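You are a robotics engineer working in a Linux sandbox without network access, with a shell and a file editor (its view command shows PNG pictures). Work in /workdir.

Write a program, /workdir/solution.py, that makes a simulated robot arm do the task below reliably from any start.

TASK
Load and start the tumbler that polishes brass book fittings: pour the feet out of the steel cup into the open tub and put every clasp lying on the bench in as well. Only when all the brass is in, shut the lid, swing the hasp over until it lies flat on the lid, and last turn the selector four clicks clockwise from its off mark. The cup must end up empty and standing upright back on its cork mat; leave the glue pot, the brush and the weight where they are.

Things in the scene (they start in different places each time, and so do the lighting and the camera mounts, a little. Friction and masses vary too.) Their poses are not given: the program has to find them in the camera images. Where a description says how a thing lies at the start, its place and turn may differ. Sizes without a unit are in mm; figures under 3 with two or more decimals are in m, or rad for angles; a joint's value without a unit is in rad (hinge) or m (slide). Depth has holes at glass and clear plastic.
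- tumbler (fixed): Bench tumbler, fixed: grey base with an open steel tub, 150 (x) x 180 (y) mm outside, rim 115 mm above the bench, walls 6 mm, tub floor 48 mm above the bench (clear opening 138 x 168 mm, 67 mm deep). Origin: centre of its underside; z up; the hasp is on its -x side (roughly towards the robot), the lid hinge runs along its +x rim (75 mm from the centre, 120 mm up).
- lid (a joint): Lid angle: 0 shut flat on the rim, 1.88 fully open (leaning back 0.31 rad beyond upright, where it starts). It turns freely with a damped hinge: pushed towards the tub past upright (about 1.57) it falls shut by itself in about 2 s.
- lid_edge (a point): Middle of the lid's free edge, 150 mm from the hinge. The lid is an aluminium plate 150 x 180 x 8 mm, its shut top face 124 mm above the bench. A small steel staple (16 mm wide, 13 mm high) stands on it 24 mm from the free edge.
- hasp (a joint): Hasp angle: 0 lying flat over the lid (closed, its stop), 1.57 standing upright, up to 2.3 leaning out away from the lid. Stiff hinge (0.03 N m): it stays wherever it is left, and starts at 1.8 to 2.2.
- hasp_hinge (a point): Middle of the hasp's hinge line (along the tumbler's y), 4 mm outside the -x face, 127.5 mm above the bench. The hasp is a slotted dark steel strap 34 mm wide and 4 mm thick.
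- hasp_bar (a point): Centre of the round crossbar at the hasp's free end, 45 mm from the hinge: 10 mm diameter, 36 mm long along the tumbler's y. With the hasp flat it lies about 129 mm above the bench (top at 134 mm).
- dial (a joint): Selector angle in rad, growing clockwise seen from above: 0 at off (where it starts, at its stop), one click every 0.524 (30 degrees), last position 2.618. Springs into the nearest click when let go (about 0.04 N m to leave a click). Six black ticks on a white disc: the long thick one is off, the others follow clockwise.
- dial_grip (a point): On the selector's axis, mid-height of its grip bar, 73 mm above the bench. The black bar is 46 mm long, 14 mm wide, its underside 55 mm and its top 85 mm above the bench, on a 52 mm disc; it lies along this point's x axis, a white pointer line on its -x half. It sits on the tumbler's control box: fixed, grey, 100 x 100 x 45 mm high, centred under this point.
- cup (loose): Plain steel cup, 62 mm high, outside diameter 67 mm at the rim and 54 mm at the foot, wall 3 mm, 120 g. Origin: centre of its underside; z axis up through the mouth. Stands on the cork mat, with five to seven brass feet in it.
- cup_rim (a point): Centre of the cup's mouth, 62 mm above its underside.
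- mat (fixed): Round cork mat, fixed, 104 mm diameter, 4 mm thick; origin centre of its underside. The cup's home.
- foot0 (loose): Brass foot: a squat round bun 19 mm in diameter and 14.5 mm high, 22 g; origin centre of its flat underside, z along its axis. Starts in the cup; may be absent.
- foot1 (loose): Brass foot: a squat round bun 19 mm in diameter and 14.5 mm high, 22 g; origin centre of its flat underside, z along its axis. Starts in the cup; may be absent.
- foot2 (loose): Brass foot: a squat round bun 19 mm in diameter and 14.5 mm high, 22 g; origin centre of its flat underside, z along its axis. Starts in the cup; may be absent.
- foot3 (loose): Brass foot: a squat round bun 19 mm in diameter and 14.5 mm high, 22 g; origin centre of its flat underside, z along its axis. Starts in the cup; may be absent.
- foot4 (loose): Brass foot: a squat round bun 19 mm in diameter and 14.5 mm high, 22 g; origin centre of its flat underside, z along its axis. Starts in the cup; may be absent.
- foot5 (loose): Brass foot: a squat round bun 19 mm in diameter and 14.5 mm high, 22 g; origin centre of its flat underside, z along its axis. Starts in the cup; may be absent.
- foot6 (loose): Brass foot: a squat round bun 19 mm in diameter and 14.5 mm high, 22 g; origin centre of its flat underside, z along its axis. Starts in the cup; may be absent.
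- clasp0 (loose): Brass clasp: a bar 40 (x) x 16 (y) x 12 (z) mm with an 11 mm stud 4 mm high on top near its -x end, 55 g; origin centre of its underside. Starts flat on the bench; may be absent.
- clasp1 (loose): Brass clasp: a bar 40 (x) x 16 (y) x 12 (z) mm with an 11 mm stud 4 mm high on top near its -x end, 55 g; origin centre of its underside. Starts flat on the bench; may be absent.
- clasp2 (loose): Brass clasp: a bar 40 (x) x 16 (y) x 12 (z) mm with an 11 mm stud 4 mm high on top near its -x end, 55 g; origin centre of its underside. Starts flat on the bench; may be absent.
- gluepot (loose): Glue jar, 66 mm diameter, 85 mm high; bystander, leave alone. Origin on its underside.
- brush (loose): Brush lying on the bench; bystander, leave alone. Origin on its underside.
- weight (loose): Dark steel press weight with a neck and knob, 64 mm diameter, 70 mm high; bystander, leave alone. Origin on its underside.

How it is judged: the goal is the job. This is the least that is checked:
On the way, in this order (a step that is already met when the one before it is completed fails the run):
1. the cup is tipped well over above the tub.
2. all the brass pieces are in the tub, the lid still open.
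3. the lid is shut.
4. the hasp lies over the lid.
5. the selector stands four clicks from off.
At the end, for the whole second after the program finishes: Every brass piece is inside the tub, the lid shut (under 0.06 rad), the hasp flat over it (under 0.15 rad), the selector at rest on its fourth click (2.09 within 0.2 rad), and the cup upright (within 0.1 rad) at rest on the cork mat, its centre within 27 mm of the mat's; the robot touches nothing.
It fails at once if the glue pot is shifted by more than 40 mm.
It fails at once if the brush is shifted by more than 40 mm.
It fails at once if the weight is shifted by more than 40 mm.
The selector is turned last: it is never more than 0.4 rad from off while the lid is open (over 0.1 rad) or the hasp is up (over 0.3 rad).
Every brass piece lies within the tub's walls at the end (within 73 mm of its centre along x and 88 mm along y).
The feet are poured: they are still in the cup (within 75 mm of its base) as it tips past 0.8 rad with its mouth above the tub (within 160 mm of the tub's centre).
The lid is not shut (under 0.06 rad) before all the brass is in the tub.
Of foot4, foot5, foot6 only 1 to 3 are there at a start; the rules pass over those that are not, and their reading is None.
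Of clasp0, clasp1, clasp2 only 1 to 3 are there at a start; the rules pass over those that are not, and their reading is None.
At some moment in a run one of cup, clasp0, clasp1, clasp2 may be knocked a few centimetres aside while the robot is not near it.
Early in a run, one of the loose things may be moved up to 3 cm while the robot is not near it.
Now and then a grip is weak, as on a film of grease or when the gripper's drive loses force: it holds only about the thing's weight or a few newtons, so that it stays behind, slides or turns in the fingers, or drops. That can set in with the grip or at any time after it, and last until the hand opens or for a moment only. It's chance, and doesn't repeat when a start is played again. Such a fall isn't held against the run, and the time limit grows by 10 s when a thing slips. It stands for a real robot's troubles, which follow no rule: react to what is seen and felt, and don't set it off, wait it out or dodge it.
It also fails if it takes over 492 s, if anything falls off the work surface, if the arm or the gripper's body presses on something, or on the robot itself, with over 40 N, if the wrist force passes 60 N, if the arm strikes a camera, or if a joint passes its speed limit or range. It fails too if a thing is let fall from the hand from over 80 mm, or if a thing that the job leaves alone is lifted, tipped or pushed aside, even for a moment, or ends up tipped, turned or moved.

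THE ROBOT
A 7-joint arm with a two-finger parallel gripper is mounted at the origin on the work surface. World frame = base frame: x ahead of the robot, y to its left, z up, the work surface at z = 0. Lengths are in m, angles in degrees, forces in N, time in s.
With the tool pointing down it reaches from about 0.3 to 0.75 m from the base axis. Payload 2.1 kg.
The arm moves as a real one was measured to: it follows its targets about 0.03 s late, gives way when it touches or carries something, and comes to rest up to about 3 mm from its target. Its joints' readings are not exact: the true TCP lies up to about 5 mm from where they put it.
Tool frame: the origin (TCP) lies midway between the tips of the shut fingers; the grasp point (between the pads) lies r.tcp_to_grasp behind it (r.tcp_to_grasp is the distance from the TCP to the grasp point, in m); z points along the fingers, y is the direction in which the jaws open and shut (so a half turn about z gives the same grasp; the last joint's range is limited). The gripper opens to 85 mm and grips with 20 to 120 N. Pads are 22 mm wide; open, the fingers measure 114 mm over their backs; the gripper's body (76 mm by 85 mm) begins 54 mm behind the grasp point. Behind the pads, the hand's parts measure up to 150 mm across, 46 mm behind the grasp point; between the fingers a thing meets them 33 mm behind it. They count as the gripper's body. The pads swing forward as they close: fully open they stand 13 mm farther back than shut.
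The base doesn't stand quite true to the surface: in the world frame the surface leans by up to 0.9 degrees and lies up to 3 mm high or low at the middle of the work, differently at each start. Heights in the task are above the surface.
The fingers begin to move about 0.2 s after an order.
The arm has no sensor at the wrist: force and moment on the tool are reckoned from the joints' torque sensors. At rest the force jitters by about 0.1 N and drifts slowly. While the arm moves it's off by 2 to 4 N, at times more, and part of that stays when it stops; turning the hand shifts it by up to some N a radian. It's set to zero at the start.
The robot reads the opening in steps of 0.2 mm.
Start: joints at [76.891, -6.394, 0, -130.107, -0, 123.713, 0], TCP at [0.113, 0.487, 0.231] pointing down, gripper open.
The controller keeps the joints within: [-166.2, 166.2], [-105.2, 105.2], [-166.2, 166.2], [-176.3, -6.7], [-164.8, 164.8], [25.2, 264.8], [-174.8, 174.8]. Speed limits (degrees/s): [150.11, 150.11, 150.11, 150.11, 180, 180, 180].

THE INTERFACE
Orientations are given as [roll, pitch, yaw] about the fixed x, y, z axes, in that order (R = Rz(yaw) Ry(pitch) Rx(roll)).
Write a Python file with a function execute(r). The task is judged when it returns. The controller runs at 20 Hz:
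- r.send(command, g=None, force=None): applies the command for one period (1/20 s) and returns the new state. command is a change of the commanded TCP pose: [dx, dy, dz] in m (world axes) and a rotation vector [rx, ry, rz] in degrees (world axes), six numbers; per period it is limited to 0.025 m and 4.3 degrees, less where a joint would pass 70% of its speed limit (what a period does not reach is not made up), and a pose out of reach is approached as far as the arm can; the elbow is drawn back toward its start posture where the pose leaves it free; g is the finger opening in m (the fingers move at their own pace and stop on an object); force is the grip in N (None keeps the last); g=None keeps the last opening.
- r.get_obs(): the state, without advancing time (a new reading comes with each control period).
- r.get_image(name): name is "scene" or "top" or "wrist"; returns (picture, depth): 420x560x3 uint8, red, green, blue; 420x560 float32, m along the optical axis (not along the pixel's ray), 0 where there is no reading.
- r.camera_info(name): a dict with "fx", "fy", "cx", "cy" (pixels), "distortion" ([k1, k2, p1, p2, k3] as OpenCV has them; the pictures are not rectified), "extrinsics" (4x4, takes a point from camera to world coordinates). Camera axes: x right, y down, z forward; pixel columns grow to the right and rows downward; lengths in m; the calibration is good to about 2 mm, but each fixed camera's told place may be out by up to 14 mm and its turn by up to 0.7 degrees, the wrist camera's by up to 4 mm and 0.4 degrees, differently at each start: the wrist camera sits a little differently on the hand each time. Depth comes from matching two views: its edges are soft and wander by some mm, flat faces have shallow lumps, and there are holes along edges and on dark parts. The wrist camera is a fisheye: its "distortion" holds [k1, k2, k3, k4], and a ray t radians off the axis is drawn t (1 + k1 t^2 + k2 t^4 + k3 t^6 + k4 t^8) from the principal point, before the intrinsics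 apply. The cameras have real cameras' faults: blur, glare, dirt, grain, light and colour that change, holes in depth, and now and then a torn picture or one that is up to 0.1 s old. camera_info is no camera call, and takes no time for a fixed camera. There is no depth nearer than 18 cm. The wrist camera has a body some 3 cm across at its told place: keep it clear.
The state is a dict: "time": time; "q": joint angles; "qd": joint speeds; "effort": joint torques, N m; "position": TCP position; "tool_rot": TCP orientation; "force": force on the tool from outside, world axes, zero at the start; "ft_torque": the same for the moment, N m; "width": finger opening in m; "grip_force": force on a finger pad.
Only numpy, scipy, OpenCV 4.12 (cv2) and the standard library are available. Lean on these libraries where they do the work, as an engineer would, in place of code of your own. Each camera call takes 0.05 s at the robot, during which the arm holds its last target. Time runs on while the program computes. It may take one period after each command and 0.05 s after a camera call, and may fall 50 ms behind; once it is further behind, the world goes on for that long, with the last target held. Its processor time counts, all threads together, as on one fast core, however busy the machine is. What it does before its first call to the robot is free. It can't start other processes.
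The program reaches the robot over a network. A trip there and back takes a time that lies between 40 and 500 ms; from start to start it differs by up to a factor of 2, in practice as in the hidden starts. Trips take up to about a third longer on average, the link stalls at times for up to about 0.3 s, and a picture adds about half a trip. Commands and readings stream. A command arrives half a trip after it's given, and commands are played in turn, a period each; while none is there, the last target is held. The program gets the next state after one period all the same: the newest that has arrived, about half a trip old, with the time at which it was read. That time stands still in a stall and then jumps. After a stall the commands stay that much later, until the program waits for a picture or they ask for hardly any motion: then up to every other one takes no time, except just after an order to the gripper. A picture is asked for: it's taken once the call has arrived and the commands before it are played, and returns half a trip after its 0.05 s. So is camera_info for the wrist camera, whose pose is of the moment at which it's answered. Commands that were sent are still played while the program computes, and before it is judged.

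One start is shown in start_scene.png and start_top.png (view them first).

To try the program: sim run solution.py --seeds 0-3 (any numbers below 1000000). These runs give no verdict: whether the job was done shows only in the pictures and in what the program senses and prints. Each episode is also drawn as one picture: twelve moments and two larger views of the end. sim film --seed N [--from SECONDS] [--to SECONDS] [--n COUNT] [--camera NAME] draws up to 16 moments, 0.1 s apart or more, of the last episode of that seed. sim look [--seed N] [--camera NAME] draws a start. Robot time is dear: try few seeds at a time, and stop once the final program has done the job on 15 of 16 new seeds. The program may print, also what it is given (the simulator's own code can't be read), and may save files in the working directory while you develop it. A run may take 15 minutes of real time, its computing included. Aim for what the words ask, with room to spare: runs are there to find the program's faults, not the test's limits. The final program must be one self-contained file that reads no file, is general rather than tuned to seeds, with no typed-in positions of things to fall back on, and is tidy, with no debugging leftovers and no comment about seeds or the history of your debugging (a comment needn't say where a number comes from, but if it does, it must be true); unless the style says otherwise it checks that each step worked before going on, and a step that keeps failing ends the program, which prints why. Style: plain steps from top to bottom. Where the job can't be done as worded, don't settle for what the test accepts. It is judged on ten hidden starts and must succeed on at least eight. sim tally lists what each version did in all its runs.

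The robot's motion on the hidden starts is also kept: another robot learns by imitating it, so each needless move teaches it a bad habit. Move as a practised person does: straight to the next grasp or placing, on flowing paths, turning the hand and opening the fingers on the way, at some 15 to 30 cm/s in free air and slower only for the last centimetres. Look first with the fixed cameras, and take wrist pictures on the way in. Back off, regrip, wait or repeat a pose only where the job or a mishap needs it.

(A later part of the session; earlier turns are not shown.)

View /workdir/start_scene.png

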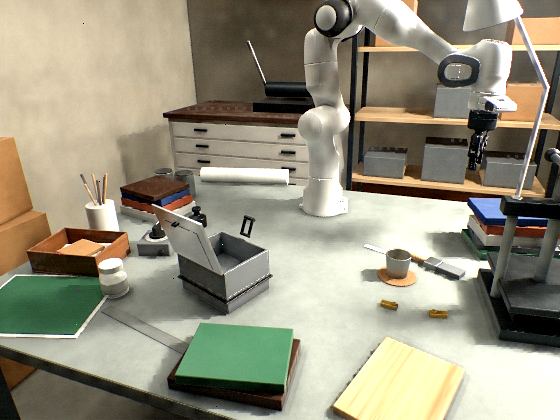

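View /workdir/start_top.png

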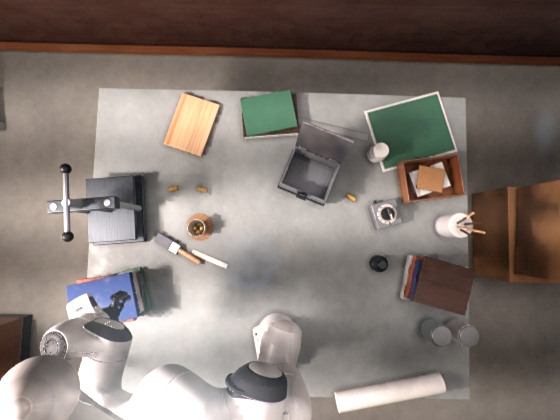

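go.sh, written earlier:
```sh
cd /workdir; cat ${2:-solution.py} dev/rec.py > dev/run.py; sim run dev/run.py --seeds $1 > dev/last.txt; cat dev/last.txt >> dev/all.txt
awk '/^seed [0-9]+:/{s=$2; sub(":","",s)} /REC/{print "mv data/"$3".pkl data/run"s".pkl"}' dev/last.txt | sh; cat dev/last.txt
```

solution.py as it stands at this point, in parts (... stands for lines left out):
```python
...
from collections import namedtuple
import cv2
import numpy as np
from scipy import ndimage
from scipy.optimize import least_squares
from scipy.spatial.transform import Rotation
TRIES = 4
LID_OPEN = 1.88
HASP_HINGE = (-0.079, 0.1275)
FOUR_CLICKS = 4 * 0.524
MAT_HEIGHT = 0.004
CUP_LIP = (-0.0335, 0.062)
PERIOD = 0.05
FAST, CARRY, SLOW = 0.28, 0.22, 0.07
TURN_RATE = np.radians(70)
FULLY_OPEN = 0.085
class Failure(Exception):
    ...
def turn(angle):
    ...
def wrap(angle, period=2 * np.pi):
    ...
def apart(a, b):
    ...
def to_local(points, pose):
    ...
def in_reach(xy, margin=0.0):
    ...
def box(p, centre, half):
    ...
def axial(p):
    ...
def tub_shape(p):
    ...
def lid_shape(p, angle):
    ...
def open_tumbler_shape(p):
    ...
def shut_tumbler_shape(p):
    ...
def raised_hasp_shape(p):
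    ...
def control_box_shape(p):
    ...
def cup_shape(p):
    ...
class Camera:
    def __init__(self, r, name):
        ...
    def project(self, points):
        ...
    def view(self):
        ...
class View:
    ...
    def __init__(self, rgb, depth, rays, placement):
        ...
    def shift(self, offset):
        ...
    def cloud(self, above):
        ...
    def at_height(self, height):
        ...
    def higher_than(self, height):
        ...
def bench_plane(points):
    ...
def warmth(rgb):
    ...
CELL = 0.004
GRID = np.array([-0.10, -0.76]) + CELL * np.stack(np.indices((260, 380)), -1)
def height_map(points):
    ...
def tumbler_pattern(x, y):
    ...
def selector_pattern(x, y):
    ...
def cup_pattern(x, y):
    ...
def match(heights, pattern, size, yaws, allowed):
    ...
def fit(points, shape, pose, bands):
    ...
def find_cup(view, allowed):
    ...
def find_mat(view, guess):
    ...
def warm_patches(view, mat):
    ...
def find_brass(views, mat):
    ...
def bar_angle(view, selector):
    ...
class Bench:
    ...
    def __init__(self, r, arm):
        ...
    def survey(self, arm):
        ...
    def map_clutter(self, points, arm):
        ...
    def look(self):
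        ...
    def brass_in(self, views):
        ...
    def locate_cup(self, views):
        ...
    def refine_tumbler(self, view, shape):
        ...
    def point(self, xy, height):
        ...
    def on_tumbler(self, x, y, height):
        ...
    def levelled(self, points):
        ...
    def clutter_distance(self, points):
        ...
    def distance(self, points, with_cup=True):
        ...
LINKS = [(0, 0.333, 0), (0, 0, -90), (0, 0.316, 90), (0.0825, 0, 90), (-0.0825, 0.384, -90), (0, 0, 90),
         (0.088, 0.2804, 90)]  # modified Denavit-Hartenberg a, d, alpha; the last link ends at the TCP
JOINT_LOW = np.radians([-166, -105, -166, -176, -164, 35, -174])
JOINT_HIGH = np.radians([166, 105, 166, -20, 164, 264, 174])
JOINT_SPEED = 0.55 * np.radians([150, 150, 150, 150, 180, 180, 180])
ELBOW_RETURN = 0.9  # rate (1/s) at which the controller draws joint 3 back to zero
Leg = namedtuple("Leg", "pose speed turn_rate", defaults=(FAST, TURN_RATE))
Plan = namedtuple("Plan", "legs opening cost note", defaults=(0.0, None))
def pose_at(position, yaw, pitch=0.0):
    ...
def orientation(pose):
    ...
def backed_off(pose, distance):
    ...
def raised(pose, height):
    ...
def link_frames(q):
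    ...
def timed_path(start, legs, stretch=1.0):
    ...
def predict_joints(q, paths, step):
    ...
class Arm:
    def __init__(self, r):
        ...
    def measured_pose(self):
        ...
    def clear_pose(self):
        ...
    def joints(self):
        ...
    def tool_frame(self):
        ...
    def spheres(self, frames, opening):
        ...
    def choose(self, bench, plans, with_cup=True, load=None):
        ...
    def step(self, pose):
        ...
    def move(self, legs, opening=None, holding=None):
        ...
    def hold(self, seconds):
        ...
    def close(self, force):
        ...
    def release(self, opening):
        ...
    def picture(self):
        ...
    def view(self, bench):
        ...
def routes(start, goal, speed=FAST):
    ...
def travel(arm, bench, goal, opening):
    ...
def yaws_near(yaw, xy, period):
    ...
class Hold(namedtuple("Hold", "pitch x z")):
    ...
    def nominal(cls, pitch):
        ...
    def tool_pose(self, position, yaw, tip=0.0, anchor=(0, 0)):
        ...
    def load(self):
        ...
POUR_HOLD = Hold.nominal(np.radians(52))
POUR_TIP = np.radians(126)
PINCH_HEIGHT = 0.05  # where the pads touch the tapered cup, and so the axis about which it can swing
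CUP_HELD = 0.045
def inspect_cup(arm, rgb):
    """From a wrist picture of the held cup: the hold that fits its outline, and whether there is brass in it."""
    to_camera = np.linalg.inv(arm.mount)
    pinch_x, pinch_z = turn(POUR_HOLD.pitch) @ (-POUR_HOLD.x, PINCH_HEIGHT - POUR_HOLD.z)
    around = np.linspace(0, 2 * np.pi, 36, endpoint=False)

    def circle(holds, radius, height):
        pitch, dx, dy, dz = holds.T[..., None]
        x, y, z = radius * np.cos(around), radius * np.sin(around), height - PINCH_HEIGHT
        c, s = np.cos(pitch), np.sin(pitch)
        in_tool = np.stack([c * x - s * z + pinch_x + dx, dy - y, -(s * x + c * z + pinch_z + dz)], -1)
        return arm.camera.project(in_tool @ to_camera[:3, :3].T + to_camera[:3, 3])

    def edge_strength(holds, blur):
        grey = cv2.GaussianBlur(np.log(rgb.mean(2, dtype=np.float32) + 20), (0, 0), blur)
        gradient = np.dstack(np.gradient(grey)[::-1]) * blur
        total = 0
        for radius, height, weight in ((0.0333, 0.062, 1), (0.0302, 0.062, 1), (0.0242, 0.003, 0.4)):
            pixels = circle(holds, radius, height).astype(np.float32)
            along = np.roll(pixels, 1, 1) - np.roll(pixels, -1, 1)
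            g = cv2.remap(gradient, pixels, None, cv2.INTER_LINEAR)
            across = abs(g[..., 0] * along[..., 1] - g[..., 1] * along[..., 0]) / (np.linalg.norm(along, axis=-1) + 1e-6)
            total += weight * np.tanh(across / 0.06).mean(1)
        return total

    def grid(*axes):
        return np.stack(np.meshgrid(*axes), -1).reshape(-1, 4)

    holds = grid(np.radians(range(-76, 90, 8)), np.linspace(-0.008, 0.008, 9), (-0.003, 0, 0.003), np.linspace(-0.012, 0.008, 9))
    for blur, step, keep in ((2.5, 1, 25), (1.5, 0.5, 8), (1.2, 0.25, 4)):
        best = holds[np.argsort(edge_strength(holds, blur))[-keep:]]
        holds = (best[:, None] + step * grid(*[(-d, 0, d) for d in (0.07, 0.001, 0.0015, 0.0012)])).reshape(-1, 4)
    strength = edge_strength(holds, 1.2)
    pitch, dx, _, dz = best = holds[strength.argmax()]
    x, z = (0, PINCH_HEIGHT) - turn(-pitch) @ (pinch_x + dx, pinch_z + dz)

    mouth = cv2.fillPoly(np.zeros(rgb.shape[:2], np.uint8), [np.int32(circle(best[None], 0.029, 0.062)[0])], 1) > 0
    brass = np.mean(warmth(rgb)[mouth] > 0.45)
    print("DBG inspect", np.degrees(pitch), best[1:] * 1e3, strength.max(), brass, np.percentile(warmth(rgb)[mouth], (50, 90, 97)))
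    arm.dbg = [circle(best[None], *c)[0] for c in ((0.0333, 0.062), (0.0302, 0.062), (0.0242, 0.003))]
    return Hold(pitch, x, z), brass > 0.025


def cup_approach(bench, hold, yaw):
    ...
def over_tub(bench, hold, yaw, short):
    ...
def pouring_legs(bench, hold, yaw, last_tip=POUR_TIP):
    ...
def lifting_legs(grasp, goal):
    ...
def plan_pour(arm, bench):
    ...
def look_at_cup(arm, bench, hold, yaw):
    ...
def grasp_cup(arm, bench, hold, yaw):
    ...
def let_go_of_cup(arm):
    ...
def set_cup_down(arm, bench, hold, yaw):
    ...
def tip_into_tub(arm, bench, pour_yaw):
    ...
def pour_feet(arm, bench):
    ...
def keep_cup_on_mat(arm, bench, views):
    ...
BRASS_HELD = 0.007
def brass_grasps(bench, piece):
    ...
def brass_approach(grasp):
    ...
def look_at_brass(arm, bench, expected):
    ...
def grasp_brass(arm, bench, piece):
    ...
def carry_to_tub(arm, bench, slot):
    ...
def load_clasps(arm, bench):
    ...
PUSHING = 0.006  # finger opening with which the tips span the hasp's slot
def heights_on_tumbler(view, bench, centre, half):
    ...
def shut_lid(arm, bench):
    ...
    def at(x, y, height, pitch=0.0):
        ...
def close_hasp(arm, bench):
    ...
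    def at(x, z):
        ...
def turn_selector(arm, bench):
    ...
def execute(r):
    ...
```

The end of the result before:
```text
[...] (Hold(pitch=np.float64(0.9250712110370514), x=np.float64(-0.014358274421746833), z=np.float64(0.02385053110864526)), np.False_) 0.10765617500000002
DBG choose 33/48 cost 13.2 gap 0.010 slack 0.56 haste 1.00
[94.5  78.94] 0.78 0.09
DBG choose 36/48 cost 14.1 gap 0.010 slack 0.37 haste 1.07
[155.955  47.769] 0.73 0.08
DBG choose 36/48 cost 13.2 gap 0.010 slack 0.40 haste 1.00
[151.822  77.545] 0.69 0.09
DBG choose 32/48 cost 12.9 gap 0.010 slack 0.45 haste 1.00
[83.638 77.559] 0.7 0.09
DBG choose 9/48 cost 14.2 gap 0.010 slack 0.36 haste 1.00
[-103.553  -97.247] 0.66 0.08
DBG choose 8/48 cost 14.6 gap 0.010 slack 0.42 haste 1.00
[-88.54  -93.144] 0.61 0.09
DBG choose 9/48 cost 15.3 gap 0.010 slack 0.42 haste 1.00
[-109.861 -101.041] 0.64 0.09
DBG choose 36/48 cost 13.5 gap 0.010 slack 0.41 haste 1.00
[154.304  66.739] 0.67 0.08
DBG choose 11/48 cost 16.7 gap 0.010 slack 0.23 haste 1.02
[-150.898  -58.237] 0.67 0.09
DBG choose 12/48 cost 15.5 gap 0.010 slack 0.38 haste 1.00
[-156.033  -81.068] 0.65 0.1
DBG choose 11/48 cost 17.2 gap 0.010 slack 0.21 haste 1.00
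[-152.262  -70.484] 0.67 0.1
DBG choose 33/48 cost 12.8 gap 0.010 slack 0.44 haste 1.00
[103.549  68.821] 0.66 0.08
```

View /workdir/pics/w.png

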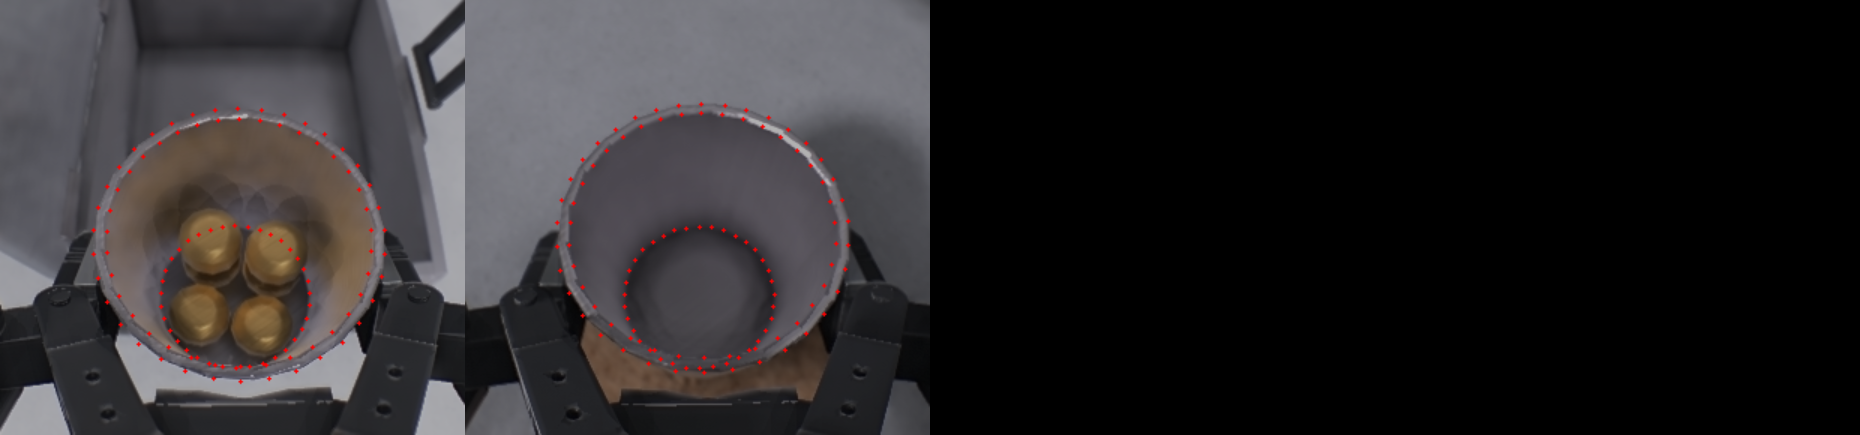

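```bash
cd /workdir; sed -i 's/(0.0333, 0.062/(0.0325, 0.062/; s/(0.0302, 0.062/(0.0297, 0.062/' solution.py; python3 - <<'E'
s=open('solution.py').read()
s=s.replace("    brass = np.mean(warmth(rgb)[mouth] > 0.45)\n","    colour = warmth(rgb)\n    brass = np.mean(colour[mouth] - np.median(colour) > 0.33)\n").replace("brass > 0.025","brass > 0.015")
open('solution.py','w').write(s)
E
sh dev/go.sh 0-2
```

```text
seed 0: ran (81.69 s, 1.68 s of it while the program computed)
  peaks (forces smoothed over 0.04 s; joint_speed as a share of its limit): {'wrist_N': 27.68, 'joint_speed': 0.51}
  printed:
    2.0 DBG choose 33/48 cost 13.2 gap 0.010 slack 0.56 haste 1.00
    2.0 DBG choose 0/6 cost 2.4 gap 0.069 slack 0.80 haste 1.00
    5.1 DBG cup [0.5659 0.2062] [0.5759 0.2035] mat [0.5736 0.21  ]
    7.6 DBG width 0.060524999999999995 85.70956874114927
    10.0 DBG tumbler [ 0.6002 -0.048  -0.1775] [ 0.598  -0.049  -0.1931]
    10.1 DBG inspect 50.997323858521064 [-1.5    0.375 -2.3  ] 1.2516894 0.2366460184935811 [0.2118 0.4253 0.526 ]
    16.3 DBG inspect 40.99197157556318 [-6.25  0.75  7.7 ] 1.4552897 0.0 [-0.0028  0.0003  0.0063]
    16.3 DBG choose 0/9 cost 2.5 gap 0.024 slack 1.04 haste 1.00
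    19.2 DBG choose 20/25 cost 17.3 gap -0.012 slack 0.73 haste 1.00
    19.2 DBG choose 4/6 cost 14.0 gap -0.012 slack 0.95 haste 1.00
    22.1 DBG brass [0.533  0.3403 2.3153] [array([0.524 , 0.3377, 2.406 ])]
    22.1 DBG choose 0/30 cost 2.1 gap 0.047 slack 1.14 haste 1.00
    25.3 DBG width 0.014175 51.60588026046753 [ 1.8658 -9.4211 -0.9583]
    25.3 DBG choose 49/54 cost 3.7 gap 0.016 slack 1.03 haste 1.00
    28.8 DBG choose 0/20 cost 3.5 gap 0.025 slack 1.05 haste 1.00
    28.8 DBG choose 1/6 cost 1.7 gap 0.025 slack 1.05 haste 1.00
    31.2 DBG brass [ 0.5896 -0.261   2.6538] [array([ 0.588 , -0.2661,  2.6906])]
    31.2 DBG choose 0/20 cost 1.4 gap 0.042 slack 1.18 haste 1.00
    33.6 DBG width 0.014175 51.630887389183044 [ 3.7902 -7.7355 -1.7899]
    33.6 DBG choose 31/54 cost 3.1 gap 0.016 slack 1.04 haste 1.00
    36.4 DBG choose 0/30 cost 4.6 gap 0.021 slack 0.99 haste 1.00
    36.4 DBG choose 4/6 cost 3.0 gap 0.021 slack 0.98 haste 1.00
    39.8 DBG brass [0.4669 0.3884 1.8699] [array([0.4526, 0.3815, 1.9327])]
    39.8 DBG choose 0/30 cost 1.4 gap 0.028 slack 1.01 haste 1.00
    42.0 DBG width 0.014175 51.45145297050476 [  1.1248 -11.7275  -1.5731]
    42.1 DBG choose 49/54 cost 3.9 gap 0.016 slack 0.94 haste 1.00
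    46.8 DBG relook []
    46.8 DBG cup check [11.4806 -0.5524]
    46.8 DBG choose 0/6 cost 1.4 gap 0.025 slack 1.06 haste 1.00
    51.0 DBG lid 6068 0.13179843127727509
    51.7 DBG lid 6219 0.12398979067802429
    51.7 DBG tumbler [ 0.5975 -0.0477 -0.1837] [ 0.6002 -0.048  -0.1775]
    56.1 DBG hasp 0.12394295632839203 892 [0.0196 0.021 ] 720
    60.5 DBG hasp 0.12391021847724915 955 [0.0081 0.0098] 0
    60.5 DBG choose 6/12 cost 3.3 gap 0.067 slack 0.56 haste 1.00
    62.6 DBG selector [ 0.3785 -0.2658 -0.0278] [ 0.3755 -0.2587  0.    ] 3.1095981196686178 3.0506449412833523
    62.6 DBG turned 4.440892098500626e-16
    64.6 DBG width 0.0135 30.871887803077698
    69.1 DBG selector [ 0.3749 -0.2684 -0.0417] [ 0.3785 -0.2658 -0.0278] 1.013354683921594 3.0506449412833523
    69.1 DBG turned 2.096243435747024
    70.2 DBG cup check [-70.1582  12.7522]
    70.2 The cup is off the middle of the mat.
    70.2 DBG choose 0/5 cost 4.5 gap 0.055 slack 0.59 haste 1.00
    70.2 DBG choose 0/6 cost 2.2 gap 0.047 slack 0.52 haste 1.00
    73.2 DBG cup [0.497  0.2195] [0.5035 0.2228] mat [0.5741 0.2073]
    75.7 DBG width 0.064125 85.62464481714869
    75.7 DBG choose 0/9 cost 1.7 gap 0.056 slack 1.05 haste 1.00
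    77.8 DBG choose 4/6 cost 6.7 gap -0.001 slack 1.15 haste 1.00
    80.1 DBG cup [0.573  0.2073] [0.5741 0.2073] mat [0.5735 0.2054]
    80.1 Done.
    80.1 REC r395246
seed 1: ran (59.69 s, 1.49 s of it while the program computed)
  peaks (forces smoothed over 0.04 s; joint_speed as a share of its limit): {'wrist_N': 27.05, 'joint_speed': 0.66}
  printed:
    2.3 DBG choose 36/48 cost 13.8 gap 0.010 slack 0.37 haste 1.04
    2.3 DBG choose 0/6 cost 1.8 gap 0.072 slack 0.79 haste 1.00
    4.9 DBG cup [0.4621 0.3413] [0.4682 0.3416] mat [0.4507 0.3407]
    7.5 DBG width 0.0603 85.66610763024073
    10.9 DBG tumbler [ 0.5312 -0.1141 -0.7232] [ 0.5234 -0.1036 -0.7374]
    11.1 DBG inspect 55.008028424436816 [-2.75   4.125 -1.1  ] 1.9194741 0.20831450519656575 [0.0642 0.4197 0.4602]
    18.0 DBG inspect 57.0133807073947 [-4.     4.125 -1.4  ] 1.8976357 0.0 [-0.0875 -0.0742 -0.0682]
    18.0 DBG choose 0/9 cost 3.4 gap 0.025 slack 0.71 haste 1.00
    21.7 DBG choose 20/30 cost 17.7 gap -0.010 slack 0.76 haste 1.00
    21.7 DBG choose 4/6 cost 13.2 gap -0.010 slack 0.78 haste 1.00
    26.1 DBG brass [0.4967 0.1713 1.2403] [array([0.4893, 0.1728, 1.3076])]
    26.1 DBG choose 0/30 cost 2.1 gap 0.039 slack 0.74 haste 1.00
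    29.2 DBG width 0.0144 51.18512570858002 [-3.4233  9.2765 -2.0162]
    29.2 DBG choose 27/48 cost 3.6 gap 0.016 slack 0.74 haste 1.00
    33.9 DBG relook []
    33.9 DBG cup check [15.0988 -5.8557]
    33.9 DBG choose 1/6 cost 1.4 gap 0.024 slack 0.83 haste 1.00
    38.2 DBG lid 7608 0.14575964212417603
    38.9 DBG lid 6483 0.12471044063568115
    38.9 DBG tumbler [ 0.5255 -0.1076 -0.7205] [ 0.5312 -0.1141 -0.7232]
    43.2 DBG hasp 0.12413761019706726 913 [0.0183 0.02  ] 610
    47.7 DBG hasp 0.12415062636137009 852 [0.0088 0.0102] 0
    47.7 DBG choose 6/12 cost 3.5 gap 0.067 slack 0.54 haste 1.00
    50.2 DBG selector [ 0.3008 -0.3452 -0.5044] [ 0.2981 -0.344  -0.5236] 2.6547726711038573 2.6928864449484284
    50.2 DBG turned -4.440892098500626e-16
    52.3 DBG width 0.0135 29.338487684726715
    56.9 DBG selector [ 0.2949 -0.3409 -0.5066] [ 0.3008 -0.3452 -0.5044] -2.582815410243186 2.6928864449484284
    56.9 DBG turned 2.09599542775725
    58.1 DBG cup check [9.6902 1.1028]
    58.1 Done.
    58.1 REC r383198
seed 2: ran (55.15 s, 1.43 s of it while the program computed)
  peaks (forces smoothed over 0.04 s; joint_speed as a share of its limit): {'wrist_N': 22.24, 'joint_speed': 0.59}
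  printed:
    2.4 DBG choose 36/48 cost 13.1 gap 0.010 slack 0.40 haste 1.00
    2.4 DBG choose 0/6 cost 2.1 gap 0.065 slack 0.80 haste 1.00
    5.5 DBG cup [0.5042 0.3214] [0.519  0.3226] mat [0.5071 0.3254]
    8.1 DBG width 0.060524999999999995 85.60363826109096
    11.0 DBG tumbler [ 0.5219  0.1005 -0.2243] [ 0.5209  0.0997 -0.2336]
    11.1 DBG inspect 52.0 [-2.25   0.375 -1.4  ] 1.655282 0.1686056838365897 [0.2273 0.4022 0.4417]
    17.9 DBG inspect 42.016056848873646 [-2.5    0.375  0.5  ] 1.7571316 0.0 [0.0142 0.0226 0.0255]
    17.9 DBG choose 0/9 cost 2.8 gap 0.025 slack 0.87 haste 1.00
    21.0 DBG choose 20/25 cost 18.1 gap -0.010 slack 0.48 haste 1.00
    21.0 DBG choose 5/6 cost 13.2 gap -0.010 slack 0.49 haste 1.00
    25.6 DBG brass [0.6261 0.368  2.0229] [array([0.6195, 0.3674, 2.0031])]
    25.6 DBG choose 5/25 cost 2.8 gap 0.019 slack 0.98 haste 1.00
    28.8 DBG width 0.0144 52.070231437683105 [1.4068 0.0597 0.6056]
    28.8 DBG choose 49/54 cost 3.8 gap 0.016 slack 0.78 haste 1.00
    33.8 DBG relook []
    33.8 DBG cup check [14.7636  3.2995]
    33.8 DBG choose 0/6 cost 1.4 gap 0.025 slack 0.78 haste 1.00
    38.4 DBG lid 6731 0.12437516450881958
    38.4 DBG tumbler [ 0.5185  0.0976 -0.2233] [ 0.5219  0.1005 -0.2243]
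    42.9 DBG hasp 0.12418220937252045 1008 [0.0082 0.0102] 0
    42.9 DBG choose 0/6 cost 3.3 gap 0.064 slack 0.59 haste 1.00
    45.3 DBG selector [ 0.4393 -0.1662 -0.4452] [ 0.4415 -0.166  -0.5236] 2.6864672859591785 2.708885229146248
    45.3 DBG turned 4.440892098500626e-16
    47.5 DBG width 0.0135 30.362171530723572
    52.1 DBG selector [ 0.4343 -0.1658 -0.4512] [ 0.4393 -0.1662 -0.4452] -2.5224838881644494 2.708885229146248
    52.1 DBG turned 2.067358520533835
    53.5 DBG cup check [11.6263  0.1354]
    53.5 Done.
    53.5 REC r381334
seed 0 drawn, picture: /workdir/pics/film_17_0.png
seed 1 drawn, picture: /workdir/pics/film_17_1.png
seed 2 drawn, picture: /workdir/pics/film_17_2.png
3 run
```

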